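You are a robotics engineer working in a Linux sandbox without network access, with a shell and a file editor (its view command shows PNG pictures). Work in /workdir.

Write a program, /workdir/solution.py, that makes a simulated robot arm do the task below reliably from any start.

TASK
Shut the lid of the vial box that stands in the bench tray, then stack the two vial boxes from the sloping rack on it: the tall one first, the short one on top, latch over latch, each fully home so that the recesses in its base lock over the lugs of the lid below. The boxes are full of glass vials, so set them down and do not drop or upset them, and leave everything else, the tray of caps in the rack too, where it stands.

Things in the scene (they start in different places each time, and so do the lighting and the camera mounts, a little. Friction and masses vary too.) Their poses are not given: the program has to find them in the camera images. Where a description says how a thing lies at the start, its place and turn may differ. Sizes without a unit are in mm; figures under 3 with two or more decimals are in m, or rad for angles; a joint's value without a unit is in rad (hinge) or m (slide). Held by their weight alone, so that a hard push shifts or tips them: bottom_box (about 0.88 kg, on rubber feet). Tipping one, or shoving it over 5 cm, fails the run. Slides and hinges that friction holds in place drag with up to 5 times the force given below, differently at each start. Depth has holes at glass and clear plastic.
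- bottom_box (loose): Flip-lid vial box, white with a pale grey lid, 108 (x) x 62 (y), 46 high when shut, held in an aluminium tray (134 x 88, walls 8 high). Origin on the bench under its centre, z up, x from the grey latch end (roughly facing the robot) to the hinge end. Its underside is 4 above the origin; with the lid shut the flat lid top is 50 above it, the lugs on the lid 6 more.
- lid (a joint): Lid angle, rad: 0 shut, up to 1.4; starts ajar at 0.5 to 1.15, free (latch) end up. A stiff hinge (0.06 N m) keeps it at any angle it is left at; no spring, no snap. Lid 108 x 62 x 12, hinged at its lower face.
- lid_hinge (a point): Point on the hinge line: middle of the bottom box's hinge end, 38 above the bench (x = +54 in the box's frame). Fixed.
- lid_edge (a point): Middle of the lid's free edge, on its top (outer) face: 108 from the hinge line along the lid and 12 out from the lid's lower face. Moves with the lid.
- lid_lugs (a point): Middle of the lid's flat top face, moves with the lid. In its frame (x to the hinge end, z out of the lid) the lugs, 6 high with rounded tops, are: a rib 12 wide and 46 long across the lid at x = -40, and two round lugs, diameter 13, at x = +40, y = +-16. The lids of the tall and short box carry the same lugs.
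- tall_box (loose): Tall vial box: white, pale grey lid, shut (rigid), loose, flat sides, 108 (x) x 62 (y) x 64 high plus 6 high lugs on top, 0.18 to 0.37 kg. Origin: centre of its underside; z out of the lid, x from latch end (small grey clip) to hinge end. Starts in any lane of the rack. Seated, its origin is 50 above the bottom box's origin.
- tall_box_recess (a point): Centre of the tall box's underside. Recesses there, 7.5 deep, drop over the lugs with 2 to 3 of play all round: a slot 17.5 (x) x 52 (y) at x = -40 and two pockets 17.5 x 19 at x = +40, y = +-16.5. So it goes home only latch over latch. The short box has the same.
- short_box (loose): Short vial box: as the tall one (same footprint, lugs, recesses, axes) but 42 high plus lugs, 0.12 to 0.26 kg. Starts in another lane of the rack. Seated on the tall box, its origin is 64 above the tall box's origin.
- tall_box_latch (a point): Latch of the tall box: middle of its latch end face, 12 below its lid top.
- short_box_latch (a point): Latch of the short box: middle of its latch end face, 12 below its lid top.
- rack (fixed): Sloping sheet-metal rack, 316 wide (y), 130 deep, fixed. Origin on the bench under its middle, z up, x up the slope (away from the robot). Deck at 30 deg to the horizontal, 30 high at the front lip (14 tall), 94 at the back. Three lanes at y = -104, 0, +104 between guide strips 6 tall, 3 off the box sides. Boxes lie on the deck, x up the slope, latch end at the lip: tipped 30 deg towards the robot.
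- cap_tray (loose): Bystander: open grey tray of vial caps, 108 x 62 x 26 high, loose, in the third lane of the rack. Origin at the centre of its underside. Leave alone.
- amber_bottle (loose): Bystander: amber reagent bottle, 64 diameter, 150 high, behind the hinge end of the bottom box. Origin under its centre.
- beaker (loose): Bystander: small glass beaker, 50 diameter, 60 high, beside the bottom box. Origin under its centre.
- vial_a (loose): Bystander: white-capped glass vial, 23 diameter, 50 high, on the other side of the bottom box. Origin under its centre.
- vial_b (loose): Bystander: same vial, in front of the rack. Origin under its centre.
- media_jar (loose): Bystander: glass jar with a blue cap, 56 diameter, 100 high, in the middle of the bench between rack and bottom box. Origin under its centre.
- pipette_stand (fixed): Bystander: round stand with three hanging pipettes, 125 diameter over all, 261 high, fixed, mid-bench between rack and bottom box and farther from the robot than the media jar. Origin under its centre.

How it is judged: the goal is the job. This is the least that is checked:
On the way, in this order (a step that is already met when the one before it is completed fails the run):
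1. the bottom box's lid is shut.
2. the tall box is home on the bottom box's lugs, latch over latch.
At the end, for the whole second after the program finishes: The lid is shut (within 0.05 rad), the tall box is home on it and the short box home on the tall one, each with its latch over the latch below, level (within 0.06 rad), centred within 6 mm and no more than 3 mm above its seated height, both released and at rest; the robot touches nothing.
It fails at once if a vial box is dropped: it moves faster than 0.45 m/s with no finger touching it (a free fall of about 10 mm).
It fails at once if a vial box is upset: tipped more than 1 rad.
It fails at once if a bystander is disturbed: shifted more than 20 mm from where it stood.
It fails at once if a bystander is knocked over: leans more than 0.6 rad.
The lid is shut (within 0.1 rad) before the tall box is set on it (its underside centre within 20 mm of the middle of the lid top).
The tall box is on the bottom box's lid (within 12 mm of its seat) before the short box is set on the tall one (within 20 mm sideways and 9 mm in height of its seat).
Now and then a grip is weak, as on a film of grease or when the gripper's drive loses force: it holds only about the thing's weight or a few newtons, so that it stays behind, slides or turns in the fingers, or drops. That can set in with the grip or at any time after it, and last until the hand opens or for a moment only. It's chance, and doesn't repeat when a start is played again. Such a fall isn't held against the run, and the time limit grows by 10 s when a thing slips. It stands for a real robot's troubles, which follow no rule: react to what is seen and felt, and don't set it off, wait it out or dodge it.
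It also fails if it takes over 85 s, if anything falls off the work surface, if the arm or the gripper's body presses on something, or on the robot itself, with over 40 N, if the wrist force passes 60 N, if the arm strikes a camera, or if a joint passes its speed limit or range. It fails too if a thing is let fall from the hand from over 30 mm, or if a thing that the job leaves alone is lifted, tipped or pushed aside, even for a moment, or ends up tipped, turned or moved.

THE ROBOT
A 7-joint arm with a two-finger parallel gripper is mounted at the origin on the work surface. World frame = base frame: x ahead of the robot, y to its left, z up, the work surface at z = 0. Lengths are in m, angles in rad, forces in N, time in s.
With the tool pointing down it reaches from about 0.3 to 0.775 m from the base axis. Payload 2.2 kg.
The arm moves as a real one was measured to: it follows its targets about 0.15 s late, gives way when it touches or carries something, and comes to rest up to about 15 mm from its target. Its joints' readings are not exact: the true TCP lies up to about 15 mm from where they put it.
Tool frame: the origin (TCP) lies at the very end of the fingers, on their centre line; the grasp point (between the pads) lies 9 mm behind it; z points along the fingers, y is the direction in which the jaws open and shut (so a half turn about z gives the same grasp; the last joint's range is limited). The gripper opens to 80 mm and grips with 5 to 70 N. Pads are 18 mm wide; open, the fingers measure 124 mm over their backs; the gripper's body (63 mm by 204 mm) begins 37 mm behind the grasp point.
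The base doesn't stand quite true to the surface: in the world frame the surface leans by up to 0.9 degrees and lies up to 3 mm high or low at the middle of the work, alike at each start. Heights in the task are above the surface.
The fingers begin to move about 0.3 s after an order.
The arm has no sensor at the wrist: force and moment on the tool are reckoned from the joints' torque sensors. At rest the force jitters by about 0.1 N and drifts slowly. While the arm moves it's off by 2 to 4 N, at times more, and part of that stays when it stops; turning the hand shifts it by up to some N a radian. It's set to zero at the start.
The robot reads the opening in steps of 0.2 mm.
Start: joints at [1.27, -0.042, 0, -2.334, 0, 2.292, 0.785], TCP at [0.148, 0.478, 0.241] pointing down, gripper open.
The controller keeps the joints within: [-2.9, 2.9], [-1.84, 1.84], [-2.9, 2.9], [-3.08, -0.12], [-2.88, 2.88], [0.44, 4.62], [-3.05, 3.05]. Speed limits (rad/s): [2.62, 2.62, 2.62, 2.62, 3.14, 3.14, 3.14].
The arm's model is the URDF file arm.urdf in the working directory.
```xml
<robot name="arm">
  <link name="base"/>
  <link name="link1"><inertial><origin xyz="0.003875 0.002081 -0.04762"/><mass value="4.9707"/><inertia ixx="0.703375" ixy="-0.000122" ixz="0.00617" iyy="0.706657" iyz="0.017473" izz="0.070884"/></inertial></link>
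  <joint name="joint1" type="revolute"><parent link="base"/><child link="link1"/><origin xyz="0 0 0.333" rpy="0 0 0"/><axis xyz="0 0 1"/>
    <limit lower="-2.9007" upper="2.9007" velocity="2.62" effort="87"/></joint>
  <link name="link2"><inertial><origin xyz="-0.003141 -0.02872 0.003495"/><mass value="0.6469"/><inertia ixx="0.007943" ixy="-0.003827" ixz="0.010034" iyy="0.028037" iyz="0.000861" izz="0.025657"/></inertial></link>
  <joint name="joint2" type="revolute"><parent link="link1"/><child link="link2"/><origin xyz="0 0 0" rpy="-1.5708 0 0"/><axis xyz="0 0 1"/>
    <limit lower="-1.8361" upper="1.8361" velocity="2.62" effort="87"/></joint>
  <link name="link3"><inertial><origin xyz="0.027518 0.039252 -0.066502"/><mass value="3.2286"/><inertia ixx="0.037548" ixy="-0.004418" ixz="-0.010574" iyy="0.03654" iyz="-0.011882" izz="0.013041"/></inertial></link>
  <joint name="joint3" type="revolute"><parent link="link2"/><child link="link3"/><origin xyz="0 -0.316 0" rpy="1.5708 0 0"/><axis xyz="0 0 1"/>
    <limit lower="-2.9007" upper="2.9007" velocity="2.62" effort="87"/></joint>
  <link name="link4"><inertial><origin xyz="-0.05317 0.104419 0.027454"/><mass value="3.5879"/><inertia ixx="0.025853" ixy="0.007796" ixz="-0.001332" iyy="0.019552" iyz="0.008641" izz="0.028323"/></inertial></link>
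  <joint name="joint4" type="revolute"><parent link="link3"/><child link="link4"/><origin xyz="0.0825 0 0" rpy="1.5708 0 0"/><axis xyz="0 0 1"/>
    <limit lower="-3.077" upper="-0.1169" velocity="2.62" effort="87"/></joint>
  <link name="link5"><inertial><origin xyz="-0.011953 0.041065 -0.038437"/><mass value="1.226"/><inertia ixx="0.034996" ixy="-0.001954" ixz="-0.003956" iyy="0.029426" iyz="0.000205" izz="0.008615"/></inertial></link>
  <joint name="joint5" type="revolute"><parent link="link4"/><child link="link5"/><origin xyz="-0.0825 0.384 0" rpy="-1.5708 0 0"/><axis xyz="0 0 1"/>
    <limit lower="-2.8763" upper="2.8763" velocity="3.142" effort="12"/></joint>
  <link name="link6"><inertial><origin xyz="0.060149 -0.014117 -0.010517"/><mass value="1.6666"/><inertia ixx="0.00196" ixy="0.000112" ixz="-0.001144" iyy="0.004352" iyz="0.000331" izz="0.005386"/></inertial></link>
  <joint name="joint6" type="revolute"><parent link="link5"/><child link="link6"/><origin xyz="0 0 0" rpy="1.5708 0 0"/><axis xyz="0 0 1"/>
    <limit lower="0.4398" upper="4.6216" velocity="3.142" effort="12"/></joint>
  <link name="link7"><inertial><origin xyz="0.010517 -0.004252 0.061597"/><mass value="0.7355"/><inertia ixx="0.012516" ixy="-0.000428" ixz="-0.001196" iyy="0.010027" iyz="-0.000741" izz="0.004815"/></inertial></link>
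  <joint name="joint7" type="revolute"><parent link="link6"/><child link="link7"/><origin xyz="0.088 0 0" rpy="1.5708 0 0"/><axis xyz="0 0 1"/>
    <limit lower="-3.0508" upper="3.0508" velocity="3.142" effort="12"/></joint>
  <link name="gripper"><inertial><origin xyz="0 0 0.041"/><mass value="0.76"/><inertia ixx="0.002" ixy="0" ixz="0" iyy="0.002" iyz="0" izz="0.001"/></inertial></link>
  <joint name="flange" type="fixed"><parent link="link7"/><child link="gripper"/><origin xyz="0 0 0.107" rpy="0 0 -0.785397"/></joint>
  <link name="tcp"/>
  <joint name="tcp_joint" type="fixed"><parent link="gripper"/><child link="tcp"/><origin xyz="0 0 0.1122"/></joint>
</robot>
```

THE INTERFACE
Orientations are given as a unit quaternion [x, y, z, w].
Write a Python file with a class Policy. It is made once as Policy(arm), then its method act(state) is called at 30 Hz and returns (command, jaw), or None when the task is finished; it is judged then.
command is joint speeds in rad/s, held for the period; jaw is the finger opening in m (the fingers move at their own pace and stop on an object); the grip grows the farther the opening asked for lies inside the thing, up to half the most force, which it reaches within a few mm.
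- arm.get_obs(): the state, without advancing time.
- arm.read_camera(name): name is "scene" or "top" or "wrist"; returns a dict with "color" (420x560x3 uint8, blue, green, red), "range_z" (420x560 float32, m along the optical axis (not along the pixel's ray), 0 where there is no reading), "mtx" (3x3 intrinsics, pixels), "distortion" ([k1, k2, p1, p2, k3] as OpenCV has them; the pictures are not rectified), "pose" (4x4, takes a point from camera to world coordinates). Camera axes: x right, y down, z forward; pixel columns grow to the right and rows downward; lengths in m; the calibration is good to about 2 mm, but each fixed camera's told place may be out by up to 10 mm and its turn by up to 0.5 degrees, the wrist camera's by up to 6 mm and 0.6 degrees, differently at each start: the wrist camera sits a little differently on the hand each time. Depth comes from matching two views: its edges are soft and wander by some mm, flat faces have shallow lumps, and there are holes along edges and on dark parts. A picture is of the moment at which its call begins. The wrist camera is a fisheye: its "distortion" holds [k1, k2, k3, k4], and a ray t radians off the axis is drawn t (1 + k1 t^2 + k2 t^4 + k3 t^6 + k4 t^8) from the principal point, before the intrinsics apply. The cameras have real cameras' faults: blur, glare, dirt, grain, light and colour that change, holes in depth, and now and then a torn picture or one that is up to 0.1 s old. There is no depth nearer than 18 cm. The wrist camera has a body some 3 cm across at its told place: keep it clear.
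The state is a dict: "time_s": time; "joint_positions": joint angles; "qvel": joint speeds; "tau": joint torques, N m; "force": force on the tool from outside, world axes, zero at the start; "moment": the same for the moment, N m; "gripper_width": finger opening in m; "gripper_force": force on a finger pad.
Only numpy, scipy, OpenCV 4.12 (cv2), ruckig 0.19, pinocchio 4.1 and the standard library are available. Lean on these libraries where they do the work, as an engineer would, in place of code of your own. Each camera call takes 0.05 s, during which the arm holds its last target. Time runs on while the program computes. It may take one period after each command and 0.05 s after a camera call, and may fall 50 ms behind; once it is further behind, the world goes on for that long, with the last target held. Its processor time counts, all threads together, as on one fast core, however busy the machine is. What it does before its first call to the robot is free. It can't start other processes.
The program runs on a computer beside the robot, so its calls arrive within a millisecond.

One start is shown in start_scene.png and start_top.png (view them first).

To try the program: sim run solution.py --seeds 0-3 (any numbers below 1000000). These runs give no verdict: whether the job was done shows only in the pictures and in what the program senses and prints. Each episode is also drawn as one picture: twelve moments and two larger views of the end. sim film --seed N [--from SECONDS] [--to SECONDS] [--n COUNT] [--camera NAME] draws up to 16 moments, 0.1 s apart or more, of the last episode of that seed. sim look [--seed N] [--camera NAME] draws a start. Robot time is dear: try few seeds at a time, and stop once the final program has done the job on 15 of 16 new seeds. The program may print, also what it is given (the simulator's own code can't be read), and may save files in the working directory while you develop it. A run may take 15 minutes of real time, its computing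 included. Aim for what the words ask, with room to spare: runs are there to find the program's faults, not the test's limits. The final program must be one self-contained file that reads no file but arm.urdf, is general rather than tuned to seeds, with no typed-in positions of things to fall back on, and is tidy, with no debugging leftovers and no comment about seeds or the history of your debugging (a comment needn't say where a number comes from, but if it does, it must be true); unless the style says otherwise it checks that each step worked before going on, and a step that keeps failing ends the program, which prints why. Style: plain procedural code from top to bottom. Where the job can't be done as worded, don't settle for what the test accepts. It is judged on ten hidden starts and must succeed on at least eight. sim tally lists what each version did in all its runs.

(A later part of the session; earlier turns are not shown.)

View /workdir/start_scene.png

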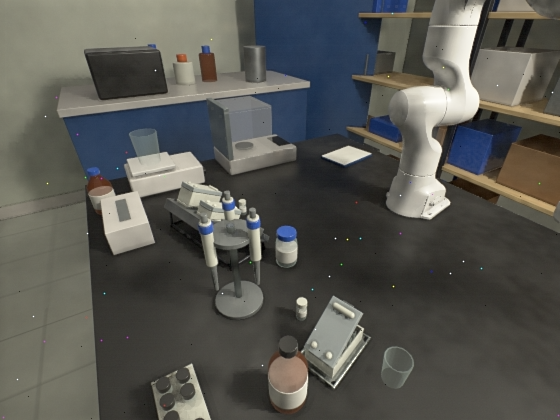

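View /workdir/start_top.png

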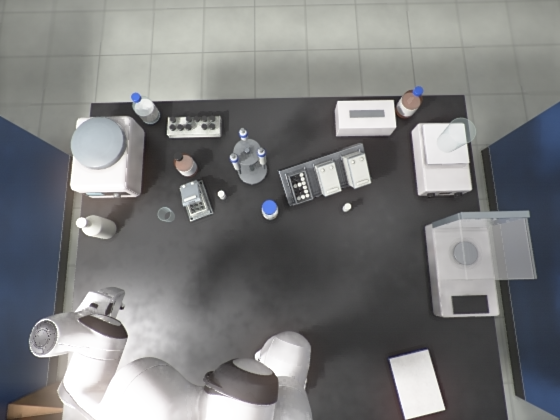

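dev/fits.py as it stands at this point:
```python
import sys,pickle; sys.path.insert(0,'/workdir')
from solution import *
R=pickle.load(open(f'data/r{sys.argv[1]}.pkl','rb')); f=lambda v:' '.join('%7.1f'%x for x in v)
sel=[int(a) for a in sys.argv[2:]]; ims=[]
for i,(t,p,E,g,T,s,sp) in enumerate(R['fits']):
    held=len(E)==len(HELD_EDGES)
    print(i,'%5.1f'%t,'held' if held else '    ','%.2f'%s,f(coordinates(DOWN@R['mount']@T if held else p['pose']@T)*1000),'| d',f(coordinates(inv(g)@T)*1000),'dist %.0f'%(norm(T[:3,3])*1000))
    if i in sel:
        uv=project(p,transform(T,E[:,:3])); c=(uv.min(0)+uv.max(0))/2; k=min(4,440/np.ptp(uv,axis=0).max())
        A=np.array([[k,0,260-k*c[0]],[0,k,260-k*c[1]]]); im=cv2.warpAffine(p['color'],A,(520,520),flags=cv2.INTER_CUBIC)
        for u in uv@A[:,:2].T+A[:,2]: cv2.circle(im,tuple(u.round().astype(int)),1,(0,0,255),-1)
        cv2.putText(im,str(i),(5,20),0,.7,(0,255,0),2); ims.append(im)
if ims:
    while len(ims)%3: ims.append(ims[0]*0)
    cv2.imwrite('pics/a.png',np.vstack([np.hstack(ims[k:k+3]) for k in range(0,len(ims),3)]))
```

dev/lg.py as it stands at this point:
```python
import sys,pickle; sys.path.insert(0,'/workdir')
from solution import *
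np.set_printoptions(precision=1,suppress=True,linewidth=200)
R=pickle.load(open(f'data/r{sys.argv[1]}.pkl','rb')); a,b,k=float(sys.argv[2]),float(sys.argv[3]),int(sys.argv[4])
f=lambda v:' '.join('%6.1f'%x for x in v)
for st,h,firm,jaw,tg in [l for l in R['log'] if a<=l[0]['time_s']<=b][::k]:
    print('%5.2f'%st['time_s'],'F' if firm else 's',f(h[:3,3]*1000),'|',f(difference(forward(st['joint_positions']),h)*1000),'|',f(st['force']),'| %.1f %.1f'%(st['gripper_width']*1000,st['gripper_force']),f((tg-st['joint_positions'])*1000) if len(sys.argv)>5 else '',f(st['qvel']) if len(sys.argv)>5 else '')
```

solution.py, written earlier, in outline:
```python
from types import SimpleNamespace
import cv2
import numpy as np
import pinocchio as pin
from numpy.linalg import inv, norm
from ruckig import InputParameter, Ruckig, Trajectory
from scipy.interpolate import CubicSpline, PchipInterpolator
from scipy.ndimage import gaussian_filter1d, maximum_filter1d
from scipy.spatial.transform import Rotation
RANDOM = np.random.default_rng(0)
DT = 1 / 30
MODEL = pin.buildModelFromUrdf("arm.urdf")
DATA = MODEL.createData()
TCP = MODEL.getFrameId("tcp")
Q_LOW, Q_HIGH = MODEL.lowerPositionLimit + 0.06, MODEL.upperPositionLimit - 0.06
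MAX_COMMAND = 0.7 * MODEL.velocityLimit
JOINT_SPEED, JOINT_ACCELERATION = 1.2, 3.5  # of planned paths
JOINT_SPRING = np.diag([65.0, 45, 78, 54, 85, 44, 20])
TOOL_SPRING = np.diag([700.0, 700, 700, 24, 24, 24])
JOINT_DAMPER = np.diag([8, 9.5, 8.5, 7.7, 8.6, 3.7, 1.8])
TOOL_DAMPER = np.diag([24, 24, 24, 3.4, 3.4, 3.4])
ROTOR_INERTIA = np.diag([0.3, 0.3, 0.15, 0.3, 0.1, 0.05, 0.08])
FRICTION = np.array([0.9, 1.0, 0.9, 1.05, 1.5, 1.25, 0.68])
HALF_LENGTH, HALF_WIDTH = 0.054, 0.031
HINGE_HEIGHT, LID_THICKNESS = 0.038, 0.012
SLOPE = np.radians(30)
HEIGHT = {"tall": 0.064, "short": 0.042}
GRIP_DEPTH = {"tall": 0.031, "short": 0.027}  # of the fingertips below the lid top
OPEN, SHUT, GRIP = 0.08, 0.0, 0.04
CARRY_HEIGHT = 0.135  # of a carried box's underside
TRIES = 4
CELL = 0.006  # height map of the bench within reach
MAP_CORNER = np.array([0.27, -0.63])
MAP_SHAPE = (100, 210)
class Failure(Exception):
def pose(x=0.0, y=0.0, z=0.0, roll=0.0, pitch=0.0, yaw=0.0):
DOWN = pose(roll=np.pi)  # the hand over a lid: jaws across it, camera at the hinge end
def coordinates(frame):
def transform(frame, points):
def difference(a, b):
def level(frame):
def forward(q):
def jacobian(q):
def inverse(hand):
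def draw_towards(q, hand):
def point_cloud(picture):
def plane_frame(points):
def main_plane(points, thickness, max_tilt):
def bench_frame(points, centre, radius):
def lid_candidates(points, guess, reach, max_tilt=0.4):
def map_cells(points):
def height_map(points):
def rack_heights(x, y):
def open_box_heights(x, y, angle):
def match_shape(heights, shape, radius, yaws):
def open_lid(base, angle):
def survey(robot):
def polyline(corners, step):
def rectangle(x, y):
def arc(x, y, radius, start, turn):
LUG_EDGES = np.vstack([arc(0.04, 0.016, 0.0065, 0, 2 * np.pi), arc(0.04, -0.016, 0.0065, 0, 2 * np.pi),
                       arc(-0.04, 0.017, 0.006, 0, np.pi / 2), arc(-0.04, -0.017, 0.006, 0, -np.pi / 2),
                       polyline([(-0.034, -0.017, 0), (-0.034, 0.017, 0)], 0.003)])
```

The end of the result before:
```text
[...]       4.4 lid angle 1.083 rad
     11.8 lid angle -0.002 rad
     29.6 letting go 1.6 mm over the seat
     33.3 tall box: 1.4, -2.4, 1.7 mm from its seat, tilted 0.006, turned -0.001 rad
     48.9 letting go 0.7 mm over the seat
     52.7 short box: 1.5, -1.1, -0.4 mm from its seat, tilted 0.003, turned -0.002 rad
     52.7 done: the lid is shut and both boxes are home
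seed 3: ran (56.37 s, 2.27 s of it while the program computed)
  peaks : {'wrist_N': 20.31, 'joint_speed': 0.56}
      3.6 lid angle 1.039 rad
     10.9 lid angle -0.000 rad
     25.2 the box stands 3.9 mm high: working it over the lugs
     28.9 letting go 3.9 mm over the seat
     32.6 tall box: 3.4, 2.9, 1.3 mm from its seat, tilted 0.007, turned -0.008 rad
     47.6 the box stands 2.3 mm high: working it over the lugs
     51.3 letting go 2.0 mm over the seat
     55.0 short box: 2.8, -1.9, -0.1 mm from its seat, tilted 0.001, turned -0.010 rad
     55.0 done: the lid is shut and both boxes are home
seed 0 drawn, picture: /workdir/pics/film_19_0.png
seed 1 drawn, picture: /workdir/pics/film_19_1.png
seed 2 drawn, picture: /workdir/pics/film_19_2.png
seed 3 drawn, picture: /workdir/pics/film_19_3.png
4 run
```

```bash
cd /workdir; for s in 0 2; do python3 dev/fits.py $s; done; python3 dev/fits.py 3 3 4 6 7 8 10 13 14 17; python3 dev/lg.py 3 22 30 4
```

View /workdir/pics/a.png

```text
0   0.5      2.00   150.0   474.8   240.8 -3137.2     2.4  1274.5 | d    -1.9     2.6    -1.8     4.4     1.9    -4.5 dist 122
1   4.4      1.12   506.4  -240.0    92.4   -46.5   859.8   156.8 | d    -0.3    -0.3     0.0     0.0    -0.7   -10.8 dist 309
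2  11.3      1.03   478.2  -247.5    54.9   -28.2    -8.4   192.7 | d     0.2    -3.2     0.1     0.0     0.4     0.3 dist 231
3  11.3      1.50   478.0  -242.0    54.2   -21.7   -12.3   196.0 | d     0.8     5.5    -0.6     6.6    -4.0     3.2 dist 141
4  11.4      1.50   477.9  -242.0    54.1   -25.2   -10.0   195.9 | d     0.8     5.5    -0.7     3.0    -1.7     3.2 dist 141
5  14.1      1.17   592.7   319.3   114.3    13.1  -544.7  -455.7 | d     0.9     0.3     0.1    -0.6     1.8     1.2 dist 257
6  16.0      1.25   586.9   321.8   114.0     6.5  -538.3  -439.3 | d    -5.6    -0.3     3.1     1.9     6.5    14.0 dist 142
7  19.6 held 1.10    -0.2    -0.2    31.8     8.1    -2.6    -1.5 | d    -0.2    -0.2     0.8     8.1    -2.6    -1.5 dist 102
8  24.2 held 0.97     0.0    -0.0    31.9    10.6    -5.7     0.4 | d     0.2     0.1     0.1     2.6    -3.1     1.8 dist 102
9  30.6      0.89   477.2  -245.3   119.2   -28.3    -7.5   192.9 | d    -0.0    -0.7     0.1    -0.2     0.9    -3.0 dist 231
10  30.7      1.04   477.6  -242.5   119.8   -28.5    -9.2   198.5 | d     1.0     2.6     0.7    -0.1    -1.9     5.5 dist 139
11  30.8      1.05   477.5  -242.5   119.7   -30.1    -8.9   197.2 | d     0.9     2.6     0.6    -1.7    -1.5     4.3 dist 140
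12  33.2      1.24   558.1   223.5    95.4     9.5  -545.6  -454.0 | d     0.9    -0.2     0.1    -0.4     1.8    -5.7 dist 256
13  35.1      1.36   552.3   226.6    94.3     1.8  -536.7  -437.9 | d    -6.1     0.2     2.4     0.7     9.0    13.8 dist 142
14  38.6 held 1.25     0.1    -0.4    27.6    11.4   -17.6    -1.9 | d     0.1    -0.4     0.6    11.4   -17.6    -1.9 dist 104
15  42.9 held 0.96     0.3    -0.2    27.5    15.1   -22.3    -0.2 | d     0.2     0.2    -0.1     3.7    -4.7     1.8 dist 104
16  49.3      0.92   475.9  -245.8   161.1   -28.3    -7.7   187.6 | d    -0.2     0.6     0.1    -0.0     0.4    -9.6 dist 232
17  49.4      1.05   476.3  -243.3   161.6   -28.3    -8.1   193.0 | d     0.9     2.4     0.5     0.0    -0.6     5.4 dist 142
18  49.5      1.09   476.3  -243.3   161.6   -28.6    -9.4   193.6 | d     0.9     2.4     0.5    -0.3    -1.8     5.9 dist 142
0   0.2      1.82   148.1   473.7   238.9  3137.8     4.1  1266.4 | d    -3.5     1.1     0.1    -3.8     0.2     3.7 dist 125
1   4.4      1.44   504.2  -337.6    95.9   -59.1  1055.1  -398.6 | d     0.7    -0.7    -0.0     0.0    -0.8    -0.1 dist 325
2  11.7      1.37   467.9  -320.5    55.3   -25.8   -25.6  -342.4 | d     0.1     0.6    -0.1     0.7    -0.3     4.1 dist 232
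3  11.7      1.65   467.0  -318.3    54.8   -17.0   -28.7  -339.5 | d    -1.6     1.8    -0.4     8.9    -3.2     2.8 dist 143
4  11.8      1.65   466.9  -318.3    54.7   -18.3   -27.8  -339.2 | d    -1.6     1.8    -0.5     7.5    -2.3     3.1 dist 143
5  14.4      1.36   448.1   259.2   112.9     9.9  -547.1  -424.5 | d     1.4     0.2     0.1     0.0     1.3    -3.7 dist 260
6  17.0      1.34   441.7   261.8   111.6     3.3  -539.6  -409.0 | d    -6.6    -0.2     2.5     1.4     7.6    13.2 dist 147
7  20.6 held 1.32     0.0    -0.1    33.3     1.4     4.1    -2.3 | d     0.0    -0.1     2.3     1.4     4.1    -2.3 dist 103
8  26.4 held 1.23    -0.3     0.0    31.6     8.6   -10.0    -1.9 | d    -0.3     0.2    -1.7     7.2   -14.1     0.4 dist 104
9  33.2      1.27   466.2  -322.0   120.0   -26.3   -25.3  -347.0 | d     0.1     0.1     0.1    -0.1     0.6    -7.7 dist 233
10  33.2      1.36   466.1  -319.3   120.4   -23.8   -27.1  -339.7 | d    -1.0     2.5     0.6     2.6    -2.0     7.3 dist 141
11  33.3      1.36   466.1  -319.3   120.4   -24.7   -26.9  -340.0 | d    -1.0     2.5     0.6     1.7    -1.7     7.0 dist 141
12  36.1      1.40   501.4   349.0    93.7     9.5  -547.3  -424.4 | d     0.2     0.2     0.1    -0.0     1.3    -3.7 dist 260
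13  38.0      0.89   501.6   348.6    95.8    -0.4  -552.1  -409.1 | d     1.4    -0.3     1.6    -1.9    -4.7    13.1 dist 142
14  41.5 held 0.85    -0.0    -0.1    28.2    -3.3     3.8     3.0 | d    -0.0    -0.1     1.2    -3.3     3.8     3.0 dist 106
15  41.8 held 1.21    -7.1    -0.4    31.9     4.4    45.5     0.6 | d    -7.1    -0.4     4.9     4.4    45.5     0.6 dist 109
16  46.4 held 1.20    -8.2    -0.1    29.6     5.7    40.1     1.1 | d    -1.0     0.3    -2.4     1.3    -5.4     0.4 dist 111
17  52.5      1.28   466.6  -322.3   161.9   -26.4   -25.6  -349.4 | d     0.4     0.1     0.1    -0.1     0.6    -9.4 dist 234
18  52.6      1.35   466.5  -319.5   162.1   -24.5   -24.0  -341.5 | d    -1.1     2.6     0.2     2.1     1.5     7.9 dist 142
19  52.7      1.35   466.5  -319.5   162.1   -24.5   -23.9  -341.8 | d    -1.1     2.6     0.3     2.0     1.5     7.6 dist 142
0   0.2      2.00   149.4   478.7   241.4 -3140.9     2.0  1272.0 | d     1.6     0.8    -2.4     0.6     2.3    -2.0 dist 119
1   3.6      1.17   599.4   171.5    91.8    -9.3  1011.6  -268.9 | d    -0.6    -0.3     0.0    -0.0    -0.6    14.5 dist 320
2  10.8      1.17   563.2   184.9    51.9     2.3   -26.7  -265.4 | d     0.8     0.6    -0.1     0.5    -1.0    -4.5 dist 228
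3  10.9      1.56   561.0   184.5    50.8     8.0   -25.0  -260.7 | d    -2.1    -0.9    -1.0     5.8     1.8     4.7 dist 140
4  10.9      1.56   560.9   184.6    50.8     7.1   -25.3  -260.2 | d    -2.1    -0.9    -1.0     4.9     1.5     5.2 dist 140
5  12.9      1.32   468.9  -165.0   117.3   -16.9  -545.2  -252.1 | d     0.4     0.1     0.1     0.3     0.9     6.7 dist 250
6  15.1      1.25   468.1  -160.8   117.7   -16.7  -545.0  -243.0 | d    -1.4     3.8     1.3     4.9     0.1     7.8 dist 138
7  18.7 held 1.31    -0.5    -0.2    32.4     3.7    -4.7    -2.7 | d    -0.5    -0.2     1.4     3.7    -4.7    -2.7 dist 98
8  22.4 held 1.25    -0.6    -0.4    34.0     5.8    35.9     1.7 | d    -0.1    -0.2     1.6     2.0    40.6     4.2 dist 97
9  32.5      1.20   565.2   186.1   116.4     1.1   -25.6  -271.5 | d    -0.1    -0.1     0.1     0.1     0.6   -11.3 dist 228
10  32.5      1.34   563.3   186.5   116.2     0.8   -27.5  -267.9 | d    -1.9    -0.1    -0.1    -0.2    -1.9     3.6 dist 135
11  32.6      1.33   563.3   186.5   116.3     1.6   -28.6  -267.6 | d    -1.9    -0.1    -0.1     0.6    -3.0     3.9 dist 134
12  35.2      1.36   421.3  -371.8   100.1   -28.4  -537.5  -242.3 | d     0.8    -0.1     0.0     0.3    -0.2    15.1 dist 251
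13  37.1      1.30   421.0  -368.8    99.5   -25.0  -537.4  -240.0 | d    -1.1     2.8     0.1     4.6     0.0     2.0 dist 138
14  40.6 held 1.34    -0.0    -0.0    27.5     7.9   -10.1    -0.9 | d    -0.0    -0.0     0.5     7.9   -10.1    -0.9 dist 101
15  45.0 held 1.23     0.5    -0.3    30.0     9.6    13.0     0.8 | d     0.6    -0.2     2.5     1.7    23.1     1.5 dist 99
16  54.9      1.22   566.3   183.9   158.4    -1.6   -25.7  -281.5 | d    -0.0     0.2     0.1    -0.0     0.6   -13.5 dist 229
17  54.9      1.30   564.4   184.2   158.3    -4.7   -29.9  -278.1 | d    -2.0    -0.2    -0.1    -3.0    -4.2     3.4 dist 137
18  55.0      1.31   564.3   184.2   158.2     0.7   -27.0  -277.7 | d    -2.0    -0.3    -0.2     2.4    -1.3     3.8 dist 137
22.01 F  560.5  184.6  117.4 |    3.3    0.6    0.2   -1.3   -3.5    0.1 |   -0.2   -1.8   -4.7 | 61.7 35.0  
22.14 F  560.5  184.6  117.4 |    2.2    0.2    1.4   -1.1   -3.8    0.3 |    0.8   -2.1   -4.6 | 61.7 35.0  
22.27 F  560.5  184.6  117.4 |   -0.3   -0.3   -0.7   -2.3    1.4    0.2 |    0.6   -1.4   -4.0 | 61.7 35.0  
22.54 F  560.5  184.6  116.8 |    0.2    0.1    0.9   -0.8    0.6   -0.1 |   -0.2   -1.5   -3.5 | 61.7 35.0  
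22.68 F  560.8  184.5  110.7 |   -1.7    0.2    5.2    2.1   11.3    2.2 |    0.2   -2.2   -2.6 | 61.7 35.0  
22.81 F  561.3  184.4  100.6 |   -3.3    2.1    6.7    6.1   12.3    9.0 |   -1.0   -0.5   -2.4 | 61.7 35.0  
22.94 F  561.6  184.3   94.4 |   -1.3    1.6    1.5    3.3    3.6    6.0 |    0.7   -1.0   -3.0 | 61.7 35.0  
23.07 F  561.6  184.3   93.9 |    0.5   -0.6   -1.8    1.4   -2.4    2.1 |    1.8   -1.7   -3.9 | 61.7 35.0  
23.21 F  561.6  184.3   93.9 |    1.5    0.3    1.0    3.6   -6.9    0.3 |    0.1   -0.8   -3.7 | 61.7 35.0  
23.34 F  561.6  184.3   93.9 |    1.2    0.1    0.8    2.9   -4.7   -0.3 |    0.8   -2.1   -4.4 | 61.7 35.0  
23.48 F  561.6  184.3   93.9 |    0.9    0.1    0.6    2.3   -3.5   -1.1 |    0.8   -1.5   -4.7 | 61.7 35.0  
23.61 F  561.6  184.3   93.9 |    0.4   -0.2    0.4    1.0   -1.5   -0.4 |    0.5   -2.0   -4.9 | 61.7 35.0  
23.74 F  561.7  184.3   93.3 |    0.4   -0.1    0.9    0.9   -1.5   -0.2 |    0.5   -1.4   -4.5 | 61.7 35.0  
23.88 F  561.7  184.3   91.5 |   -0.4   -0.3    0.8   -0.5    1.5    0.3 |    0.1   -1.7   -3.0 | 61.7 35.0  
24.01 F  561.8  184.3   89.6 |   -1.8   -0.8   -0.8   -2.7    7.0    0.2 |    0.2   -1.8   -3.0 | 61.7 35.0  
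24.14 F  561.8  184.3   87.8 |   -1.6   -0.5    0.7   -2.4    6.3    0.3 |    0.1   -1.5   -3.5 | 61.7 35.0  
24.27 F  561.9  184.3   85.9 |   -1.0   -0.3    1.8   -1.3    3.6    0.5 |   -0.7   -1.1   -2.7 | 61.7 35.0  
24.41 s  561.9  184.3   84.8 |   -0.5   -0.2    1.7   -0.7    2.1    0.3 |   -2.5   -1.5    2.3 | 61.7 35.0  
24.54 s  562.0  184.3   81.2 |   -0.0    0.1    5.2   -0.2    1.0    0.6 |   -0.6   -2.7    2.4 | 61.7 35.0  
24.68 s  562.1  184.3   75.9 |    0.6   -0.1    9.4   -0.4    1.0   -0.1 |   -1.3   -2.3    5.8 | 61.7 35.0  
24.81 s  562.2  184.3   72.1 |    0.8   -0.2   12.7   -0.3    0.5   -0.3 |   -5.0   -3.7   11.9 | 61.7 35.0  
24.94 s  562.2  184.3   71.9 |    0.8   -0.2   12.9   -0.3    0.5   -0.4 |   -5.0   -3.6   11.5 | 61.7 35.0  
25.07 s  562.2  184.3   71.9 |    0.8   -0.2   12.9   -0.3    0.5   -0.3 |   -5.0   -3.5   11.5 | 61.7 35.0  
25.21 s  562.2  184.3   71.9 |    0.8   -0.2   12.9   -0.3    0.5   -0.3 |   -5.0   -3.6   11.5 | 61.7 35.0  
25.34 s  564.2  183.5   71.9 |   -1.2    0.6   12.9   -0.4    0.6   -0.5 |   -5.4   -2.9   11.6 | 61.7 35.0  
25.48 s  567.0  184.5   72.0 |   -2.4   -0.4   12.8    1.4   -1.0   -1.8 |  -12.7   -3.3   18.6 | 61.7 35.0  
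25.61 s  563.9  189.7   71.9 |    0.6   -4.4   13.0    1.1   -1.2   -1.0 |   -2.6   -4.5    8.7 | 61.7 35.0  
25.74 s  558.1  188.9   71.8 |    6.2   -2.7   13.1    1.8   -1.4   -0.2 |   -0.4   -4.5    8.8 | 61.7 35.0  
25.88 s  556.3  183.2   71.7 |    7.9    2.9   13.0    2.6   -2.9   -0.1 |   -1.4   -2.7   13.4 | 61.7 35.0  
26.01 s  559.2  178.0   71.8 |    5.1    7.8   12.9    2.8   -3.5   -0.7 |   -2.0   -0.1   12.8 | 61.7 35.0  
26.14 s  565.2  178.0   72.0 |   -0.6    7.5   12.8    3.2   -3.3   -1.6 |   -3.7   -0.0   11.6 | 61.7 35.0  
26.27 s  569.4  182.2   72.1 |   -4.5    3.4   12.8    3.7   -3.7   -1.6 |   -7.9   -1.2   11.8 | 61.7 35.0  
26.41 s  568.9  188.1   72.1 |   -4.0   -2.3   12.8    3.9   -3.8   -1.6 |   -9.4   -4.6   13.9 | 61.7 35.0  
26.54 s  564.4  192.1   71.9 |    0.5   -5.9   12.9    3.9   -3.8   -2.0 |   -6.9   -6.9   12.9 | 61.7 35.0  
26.68 s  558.4  191.6   71.8 |    6.3   -4.8   13.1    3.8   -4.0   -1.3 |   -0.7   -5.1    9.5 | 61.7 35.0  
26.81 s  554.0  187.3   71.7 |   10.5   -0.5   13.1    3.5   -4.0   -1.3 |    1.4   -6.2   11.9 | 61.7 35.0  
26.94 s  554.2  181.3   71.7 |   10.3    5.3   13.1    4.5   -6.2   -1.6 |    0.1   -2.9   14.0 | 61.7 35.0  
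27.07 s  557.4  176.3   71.7 |    7.2    9.9   13.0    4.7   -7.0   -2.2 |   -0.9    0.5   14.2 | 61.7 35.0  
27.21 s  563.3  175.5   71.9 |    1.5   10.3   12.8    4.9   -6.5   -3.2 |   -3.7    1.5   14.7 | 61.7 35.0  
27.34 s  568.8  177.0   72.1 |   -3.8    8.7   12.8    5.8   -7.1   -3.6 |   -7.8    2.1   12.7 | 61.7 35.0  
27.48 s  571.8  182.4   72.1 |   -6.4    3.6   12.9    5.8   -7.3   -3.4 |  -12.1   -1.9   13.7 | 61.7 35.0  
27.61 s  571.2  188.6   72.1 |   -5.9   -2.4   12.9    6.0   -7.2   -3.2 |  -10.5   -5.0   12.7 | 61.7 35.0  
27.74 s  567.6  193.4   72.0 |   -2.4   -6.9   13.0    6.0   -6.8   -3.2 |   -8.6   -7.6   11.7 | 61.7 35.0  
27.88 s  561.8  194.3   71.9 |    3.2   -7.2   13.2    5.6   -7.6   -2.8 |   -3.6   -9.8    9.1 | 61.7 35.0  
28.01 s  556.0  193.3   71.7 |    8.8   -6.2   13.2    4.5   -7.1   -2.4 |   -0.7  -10.2   11.0 | 61.7 35.0  
28.14 s  551.8  188.4   71.6 |   12.8   -1.4   13.1    4.3   -7.4   -2.4 |    2.0   -7.7   11.7 | 61.7 35.0  
28.27 s  551.8  182.4   71.6 |   12.8    4.3   13.1    5.3   -9.8   -2.5 |    1.3   -5.4   12.6 | 61.7 35.0  
28.41 s  553.2  176.9   71.6 |   11.4    9.4   13.1    5.8  -11.8   -3.3 |    1.0   -0.6   13.1 | 61.7 35.0  
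28.54 s  558.5  173.1   71.8 |    6.3   12.5   12.9    6.0  -12.0   -4.5 |   -3.7    4.1   15.0 | 61.7 35.0  
28.68 s  564.1  173.2   71.9 |    0.8   12.4   12.8    6.1  -11.9   -4.7 |   -5.0    3.3   14.3 | 61.7 35.0  
28.81 s  568.1  173.9   72.0 |   -2.9   11.6   12.9    7.0  -12.3   -5.2 |   -8.4    4.2   13.2 | 61.7 35.0  
28.94 s  568.2  173.9   72.0 |   -3.1   11.6   12.9    7.1  -12.3   -5.3 |   -8.2    4.4   13.1 | 61.7 35.0  
29.07 s  567.8  175.7   74.0 |   -2.6    9.9   10.9    6.1  -10.5   -4.4 |   -8.4    3.5   13.0 | 61.7 35.0  
29.21 s  566.4  180.9   79.8 |   -1.2    4.9    5.4    3.3   -5.4   -1.7 |   -6.6    1.0    6.9 | 61.7 35.0  
29.34 s  565.3  185.0   84.3 |   -0.1    1.0    1.0    0.9   -1.2    0.3 |   -5.4   -1.1    4.2 | 61.7 35.0  
29.48 F  565.1  185.5   84.9 |    0.0    0.5    0.4    0.6   -0.5    0.5 |   -5.1   -1.3    4.2 | 61.7 35.0  
29.61 F  565.1  185.5   84.9 |    0.1    0.6    0.6    0.7   -0.9    0.6 |   -5.1   -1.8    0.9 | 61.7 35.0  
29.74 F  565.1  185.5   84.9 |    0.1    0.6    0.7   -0.1   -1.2   -0.3 |   -4.2   -1.6    0.5 | 61.7 35.0  
29.88 F  565.1  185.5   84.9 |    0.8   -0.5    0.9   -0.9   -2.1   -3.0 |   -0.4   -1.2   -0.4 | 67.9 0.0
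```

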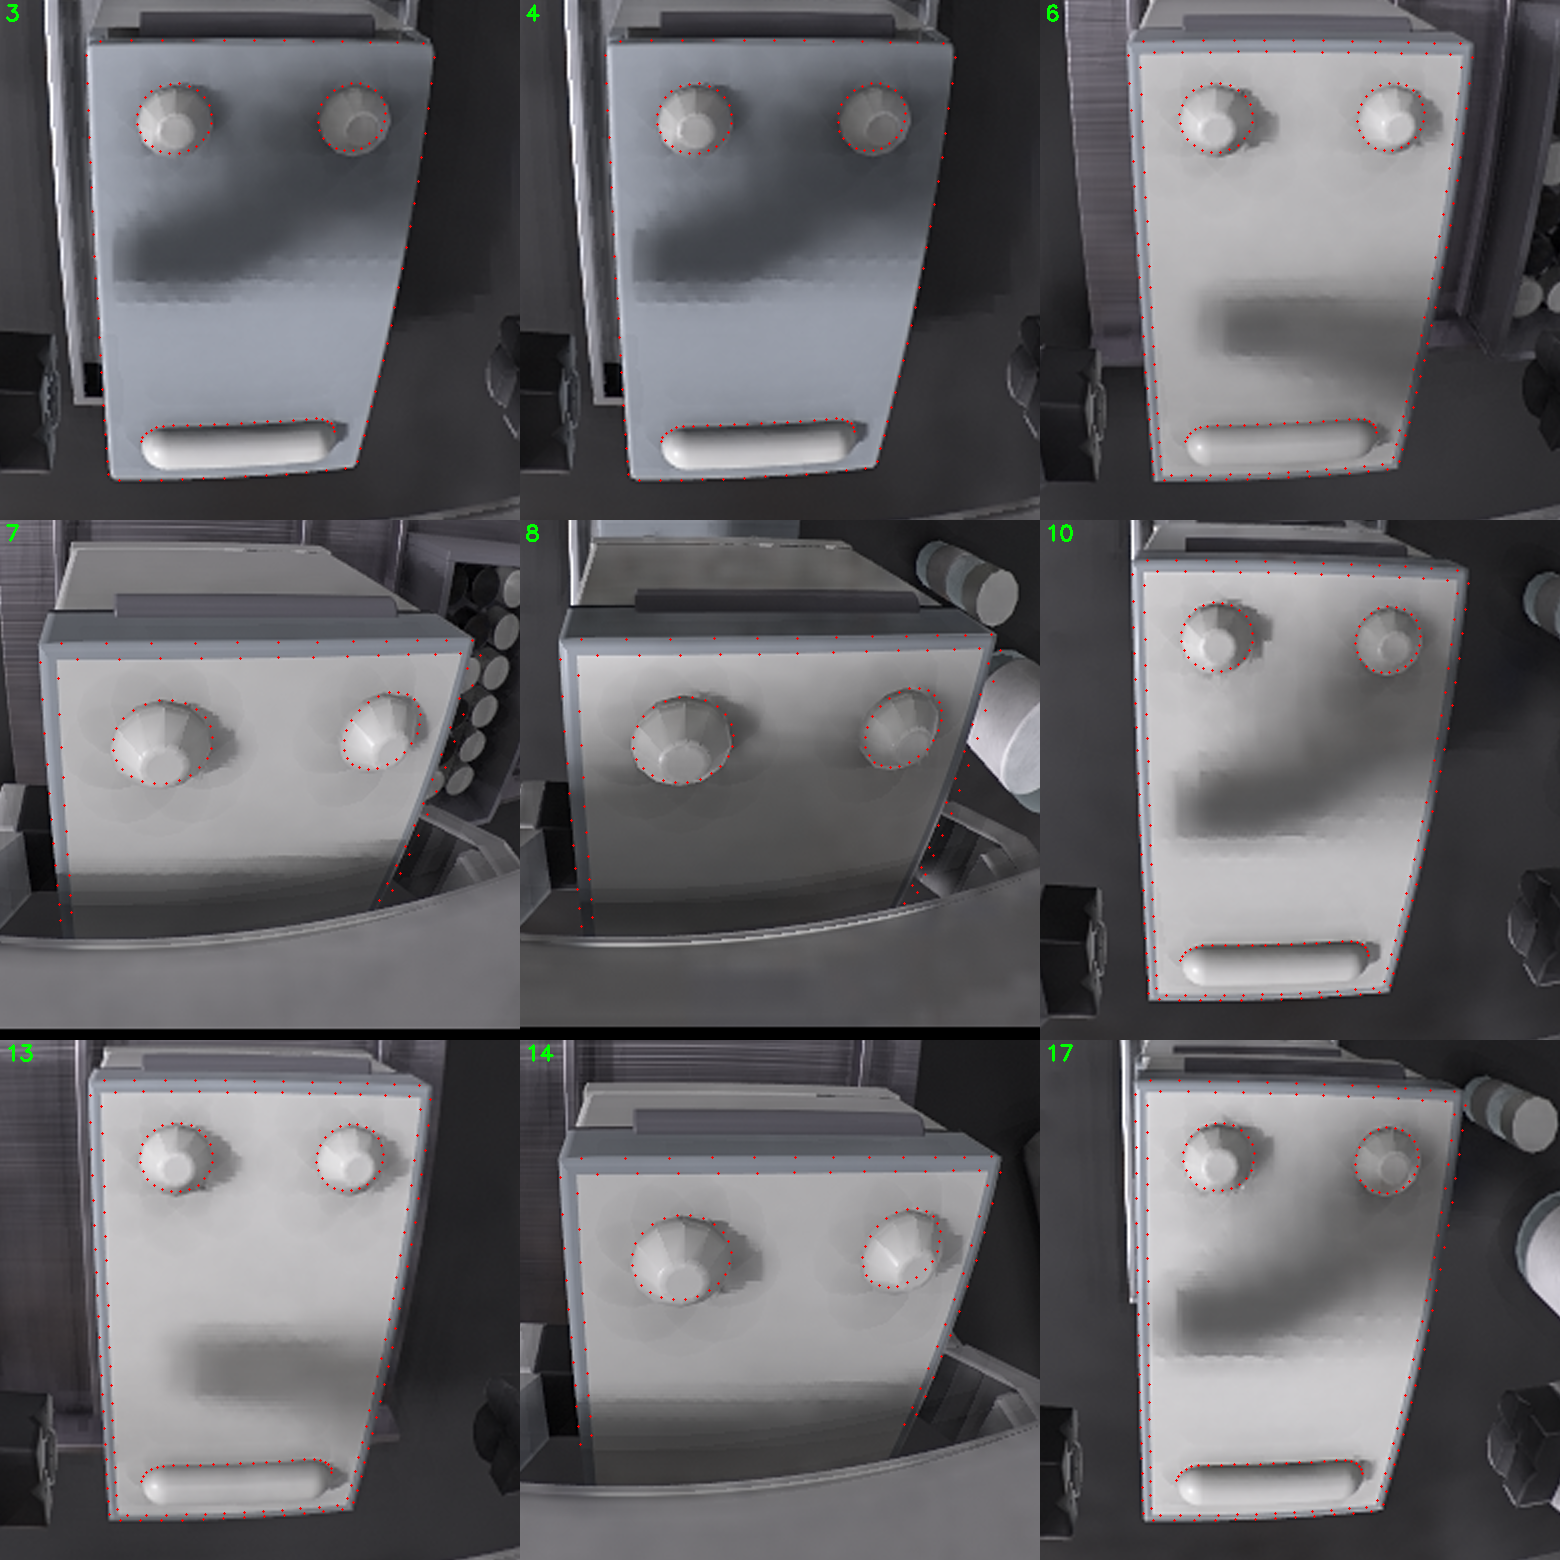

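```bash
cd /workdir; cat > dev/t5.py <<'E'
import sys,pickle,time; sys.path.insert(0,'/workdir')
from solution import *
from multiprocessing import Pool
np.set_printoptions(precision=2,suppress=True,linewidth=200)
items=[]
for s in range(4):
    R=pickle.load(open(f'data/r{s}.pkl','rb')); last=None
    for t,p,E,g,T,sc,sp in R['fits'][1:]:
        kind='held' if len(E)==len(HELD_EDGES) else 'plain' if len(E)==len(PLAIN_EDGES) else 'panel'
        if norm(T[:3,3])<.17 and not (last is not None and t-last<.2 and kind!='held'): items.append((s,t,kind,{k:p[k] for k in ('color','mtx','distortion')},E,T))
        last=t
def best(it):
    s,t,kind,p,E,T=it; r=[]
    for k in range(14):
        sp=np.array([.002,.0005,.002,.005,.03,.005]) if kind=='held' else np.array([.003,.002,.001,.005,.008,.005])
        g=T@pose(*(RANDOM.normal(size=6)*sp))
        a,_=fit_edges(p,E,g,tuple(sp),(2.5,1.4,1.) if k%2 else (1.4,1.,1.)); r.append(fit_edges(p,E,a,tuple(sp/3),(1.,)))
    return max(r,key=lambda x:x[1])
with Pool(4) as P: B=P.map(best,items)
for it,(T,sc) in zip(items,B): print(it[0],'%.1f'%it[1],it[2],'%.2f'%sc,coordinates(inv(it[5])@T)*1000)
pickle.dump([it[:5]+(T,) for it,(T,sc) in zip(items,B)],open('data/items.pkl','wb'))
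E
OMP_NUM_THREADS=1 python3 dev/t5.py
cat > dev/t6.py <<'E'
import sys,pickle,time; sys.path.insert(0,'/workdir')
from solution import *
np.set_printoptions(precision=2,suppress=True,linewidth=200)
I=pickle.load(open('data/items.pkl','rb')); F=[edge_field(i[3]['color'],1.) for i in I]
def sc(kind,f):
    o=[]
    for it,field in zip(I,F):
        if it[2] not in kind: continue
        E=f(it); p,T=it[3],it[5]
        if it[2]=='held': E=E[E[:,0]>0]
        uv=project(p,transform(T,E[:,:3])); al=project(p,transform(T,E[:,:3]+.001*E[:,3:]))-uv; u,v=(al/norm(al,axis=1,keepdims=True)).T
        o.append(np.sqrt(np.maximum((cv2.remap(field,uv[None],None,1)[0]*np.c_[v*v,-2*u*v,u*u]).sum(1),0)).mean())
    return np.mean(o)
Z=lambda z:np.array([0,0,z,0,0,0]); ds=np.arange(-1,1.01,.25)/1000; print(ds*1000)
for k in ('plain','panel','held'):
    print(k)
    for n,f in dict(side=lambda d:np.vstack([polyline([(-.05,s*(.031+d),0),(.05,s*(.031+d),0)],.003) for s in (1,-1)]),far=lambda d:polyline([(.054+d,-.03,0),(.054+d,.03,0)],.003),
        near=lambda d:polyline([(-.054-d,-.03,0),(-.054-d,.03,0)],.003),panel=lambda d:rectangle(.052+d,.029+d),
        lugr=lambda d:np.vstack([arc(.04,y,.0065+d,0,2*np.pi) for y in (.016,-.016)]),lugx=lambda d:np.vstack([arc(.04+d,y,.0063,0,2*np.pi) for y in (.016,-.016)]),lugy=lambda d:np.vstack([arc(.04,y*(.016+d),.0063,0,2*np.pi) for y in (1,-1)]),
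        topr=lambda d:np.vstack([arc(.04,y,.0025+d,0,2*np.pi) for y in (.016,-.016)])+Z(.006),topz=lambda d:np.vstack([arc(.04,y,.0025,0,2*np.pi) for y in (.016,-.016)])+Z(.006+d),
        rib=lambda d:polyline([(-.034+d,-.017,0),(-.034+d,.017,0)],.003)).items():
        if k=='held' and n in('near','rib'): continue
        print('  %6s'%n,np.array([sc([k],lambda it:f(d)) for d in ds]))
print('skirt',np.array([sc(['held'],lambda it:polyline([(.054,-.03,-.012+4*d),(.054,.03,-.012+4*d)],.003)) for d in ds]))
for k in ('plain','panel','held'):
    it=[i for i in I if i[2]==k][3]; X,Y=np.meshgrid(np.arange(20,70,.1),np.arange(-40,40,.1))
    im=cv2.remap(it[3]['color'],project(it[3],transform(it[5],np.stack([X,Y,0*X],-1)/1000)),None,cv2.INTER_CUBIC)
    for u in PANEL_EDGES: cv2.circle(im,(round(u[0]*1e4-200),round(u[1]*1e4+400)),2,(0,0,255),-1)
    out=im if k=='plain' else np.hstack([out,im])
cv2.imwrite('pics/a.png',out)
E
python3 dev/t6.py
```

View /workdir/pics/a.png

```text
0 16.0 panel 1.29 [ 0.14  0.03  0.2   1.19 -0.58  0.49]
0 19.6 held 1.14 [ 0.08  0.07  0.34 10.22  4.6  -3.32]
0 24.2 held 0.99 [ 0.03 -0.03 -0.05  1.08 -1.79  0.83]
0 35.1 panel 1.40 [-0.03 -0.04 -0.04  1.09  3.14 -0.36]
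0 38.6 held 1.28 [ 0.17 -0.03  2.58 -1.47 45.46  0.71]
0 42.9 held 1.00 [-0.36  0.1   0.42  5.93 22.21 -2.46]
1 14.6 panel 1.34 [ 0.14  0.08  0.29 -2.48 -4.21  0.81]
1 18.3 held 1.27 [ 0.01  0.08  0.18  2.74  4.16 -2.4 ]
1 22.9 held 1.22 [ -1.23  -0.06  -0.46   3.69 -15.35   0.2 ]
1 31.4 panel 1.25 [ 0.3   0.16  0.6   0.64 -6.82  2.59]
1 34.7 held 1.20 [ -1.22   0.    -0.44   6.8  -13.43  -5.34]
1 35.4 held 1.20 [ -1.21   0.    -0.42   8.88 -14.29  -5.52]
1 43.8 panel 1.25 [ 0.35  0.18  0.64 -1.44 -8.99  1.98]
1 47.1 held 1.21 [ -1.14  -0.02  -0.4    9.2  -13.31  -5.6 ]
1 47.9 held 1.20 [ 0.88 -0.08 -0.22  3.29 -6.35 -0.22]
1 59.1 panel 1.33 [ -1.85   0.05  -0.85  -0.39 -12.84   3.84]
1 62.6 held 1.26 [ 0.03  0.05 -0.08 -4.71  0.13 -0.07]
1 67.3 held 1.18 [ 0.13 -0.05 -0.03  3.73 -2.99  0.43]
2 17.0 panel 1.36 [-0.03 -0.06  0.03  6.54  2.54 -0.26]
2 20.6 held 1.36 [-0.12 -0.1   0.94 -0.06 25.63  2.25]
2 26.4 held 1.33 [ -0.09  -0.1    4.97  -4.56 107.53   1.18]
2 38.0 panel 1.32 [-7.3  -0.05  1.19  4.06 15.1  -0.93]
2 41.5 held 1.23 [-7.01 -0.27  3.39  6.76 34.35 -0.72]
2 41.8 held 1.23 [ 0.02  0.01  0.03  2.09  0.12 -0.16]
2 46.4 held 1.24 [ 0.53 -0.25  4.81 -8.66 78.59  2.57]
3 15.1 panel 1.27 [ 0.16 -0.01  0.31 10.26 -3.   -0.44]
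3 18.7 held 1.36 [-0.1  -0.11  0.64 -5.91 20.12  4.16]
3 22.4 held 1.37 [-0.45 -0.09  2.41 -9.1  80.07  3.68]
3 37.1 panel 1.32 [ 0.15  0.03  0.32  9.99 -5.13 -0.6 ]
3 40.6 held 1.38 [ 0.   -0.01  0.43  9.77  7.78 -0.69]
3 45.0 held 1.32 [ -0.38   0.03   1.5  -11.53  50.87   1.54]
[-1.   -0.75 -0.5  -0.25  0.    0.25  0.5   0.75  1.  ]
plain
    side [nan nan nan nan nan nan nan nan nan]
     far [nan nan nan nan nan nan nan nan nan]
    near [nan nan nan nan nan nan nan nan nan]
   panel [nan nan nan nan nan nan nan nan nan]
    lugr [nan nan nan nan nan nan nan nan nan]
    lugx [nan nan nan nan nan nan nan nan nan]
    lugy [nan nan nan nan nan nan nan nan nan]
    topr [nan nan nan nan nan nan nan nan nan]
    topz [nan nan nan nan nan nan nan nan nan]
     rib [nan nan nan nan nan nan nan nan nan]
panel
    side [1.   1.19 1.44 1.66 1.75 1.69 1.49 1.17 0.84]
     far [0.66 0.86 1.09 1.32 1.41 1.22 0.95 0.71 0.5 ]
    near [1.84 1.91 1.95 1.94 1.89 1.79 1.67 1.52 1.34]
   panel [0.46 0.63 0.81 0.97 1.06 1.08 1.05 1.03 1.09]
    lugr [0.88 0.92 0.98 1.03 1.05 0.99 0.87 0.77 0.66]
    lugx [0.84 0.85 0.91 0.99 1.04 1.05 1.   0.93 0.84]
    lugy [1.   1.03 1.05 1.05 1.04 1.03 1.   0.96 0.91]
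    topr [0.37 0.54 0.71 0.88 1.   1.05 1.02 0.94 0.81]
    topz [0.96 0.98 0.99 1.   1.   0.99 0.97 0.94 0.91]
     rib [0.99 1.13 1.3  1.46 1.59 1.66 1.64 1.56 1.4 ]
held
    side [0.42 0.51 0.8  1.22 1.51 1.41 0.99 0.56 0.3 ]
     far [0.3  0.5  0.83 1.27 1.68 1.65 1.16 0.7  0.42]
   panel [0.3  0.48 0.82 1.14 1.15 0.87 0.53 0.37 0.38]
    lugr [0.63 0.7  0.8  0.95 1.06 1.04 0.89 0.72 0.58]
    lugx [0.89 0.93 0.96 0.97 0.97 0.96 0.89 0.81 0.72]
    lugy [0.78 0.85 0.91 0.96 0.97 0.96 0.91 0.84 0.78]
    topr [0.36 0.41 0.48 0.55 0.62 0.65 0.65 0.59 0.52]
    topz [0.69 0.69 0.68 0.66 0.62 0.57 0.51 0.46 0.41]
skirt [0.55 0.68 0.82 0.84 0.76 0.8  0.71 0.55 0.37]
numpy/_core/fromnumeric.py:3860: RuntimeWarning: Mean of empty slice.
  return _methods._mean(a, axis=axis, dtype=dtype,
numpy/_core/_methods.py:144: RuntimeWarning: invalid value encountered in scalar divide
  ret = ret.dtype.type(ret / rcount)
Traceback (most recent call last):
  File "/workdir/dev/t6.py", line 26, in <module>
    it=[i for i in I if i[2]==k][3]; X,Y=np.meshgrid(np.arange(20,70,.1),np.arange(-40,40,.1))
       ~~~~~~~~~~~~~~~~~~~~~~~~~^^^
IndexError: list index out of range
```

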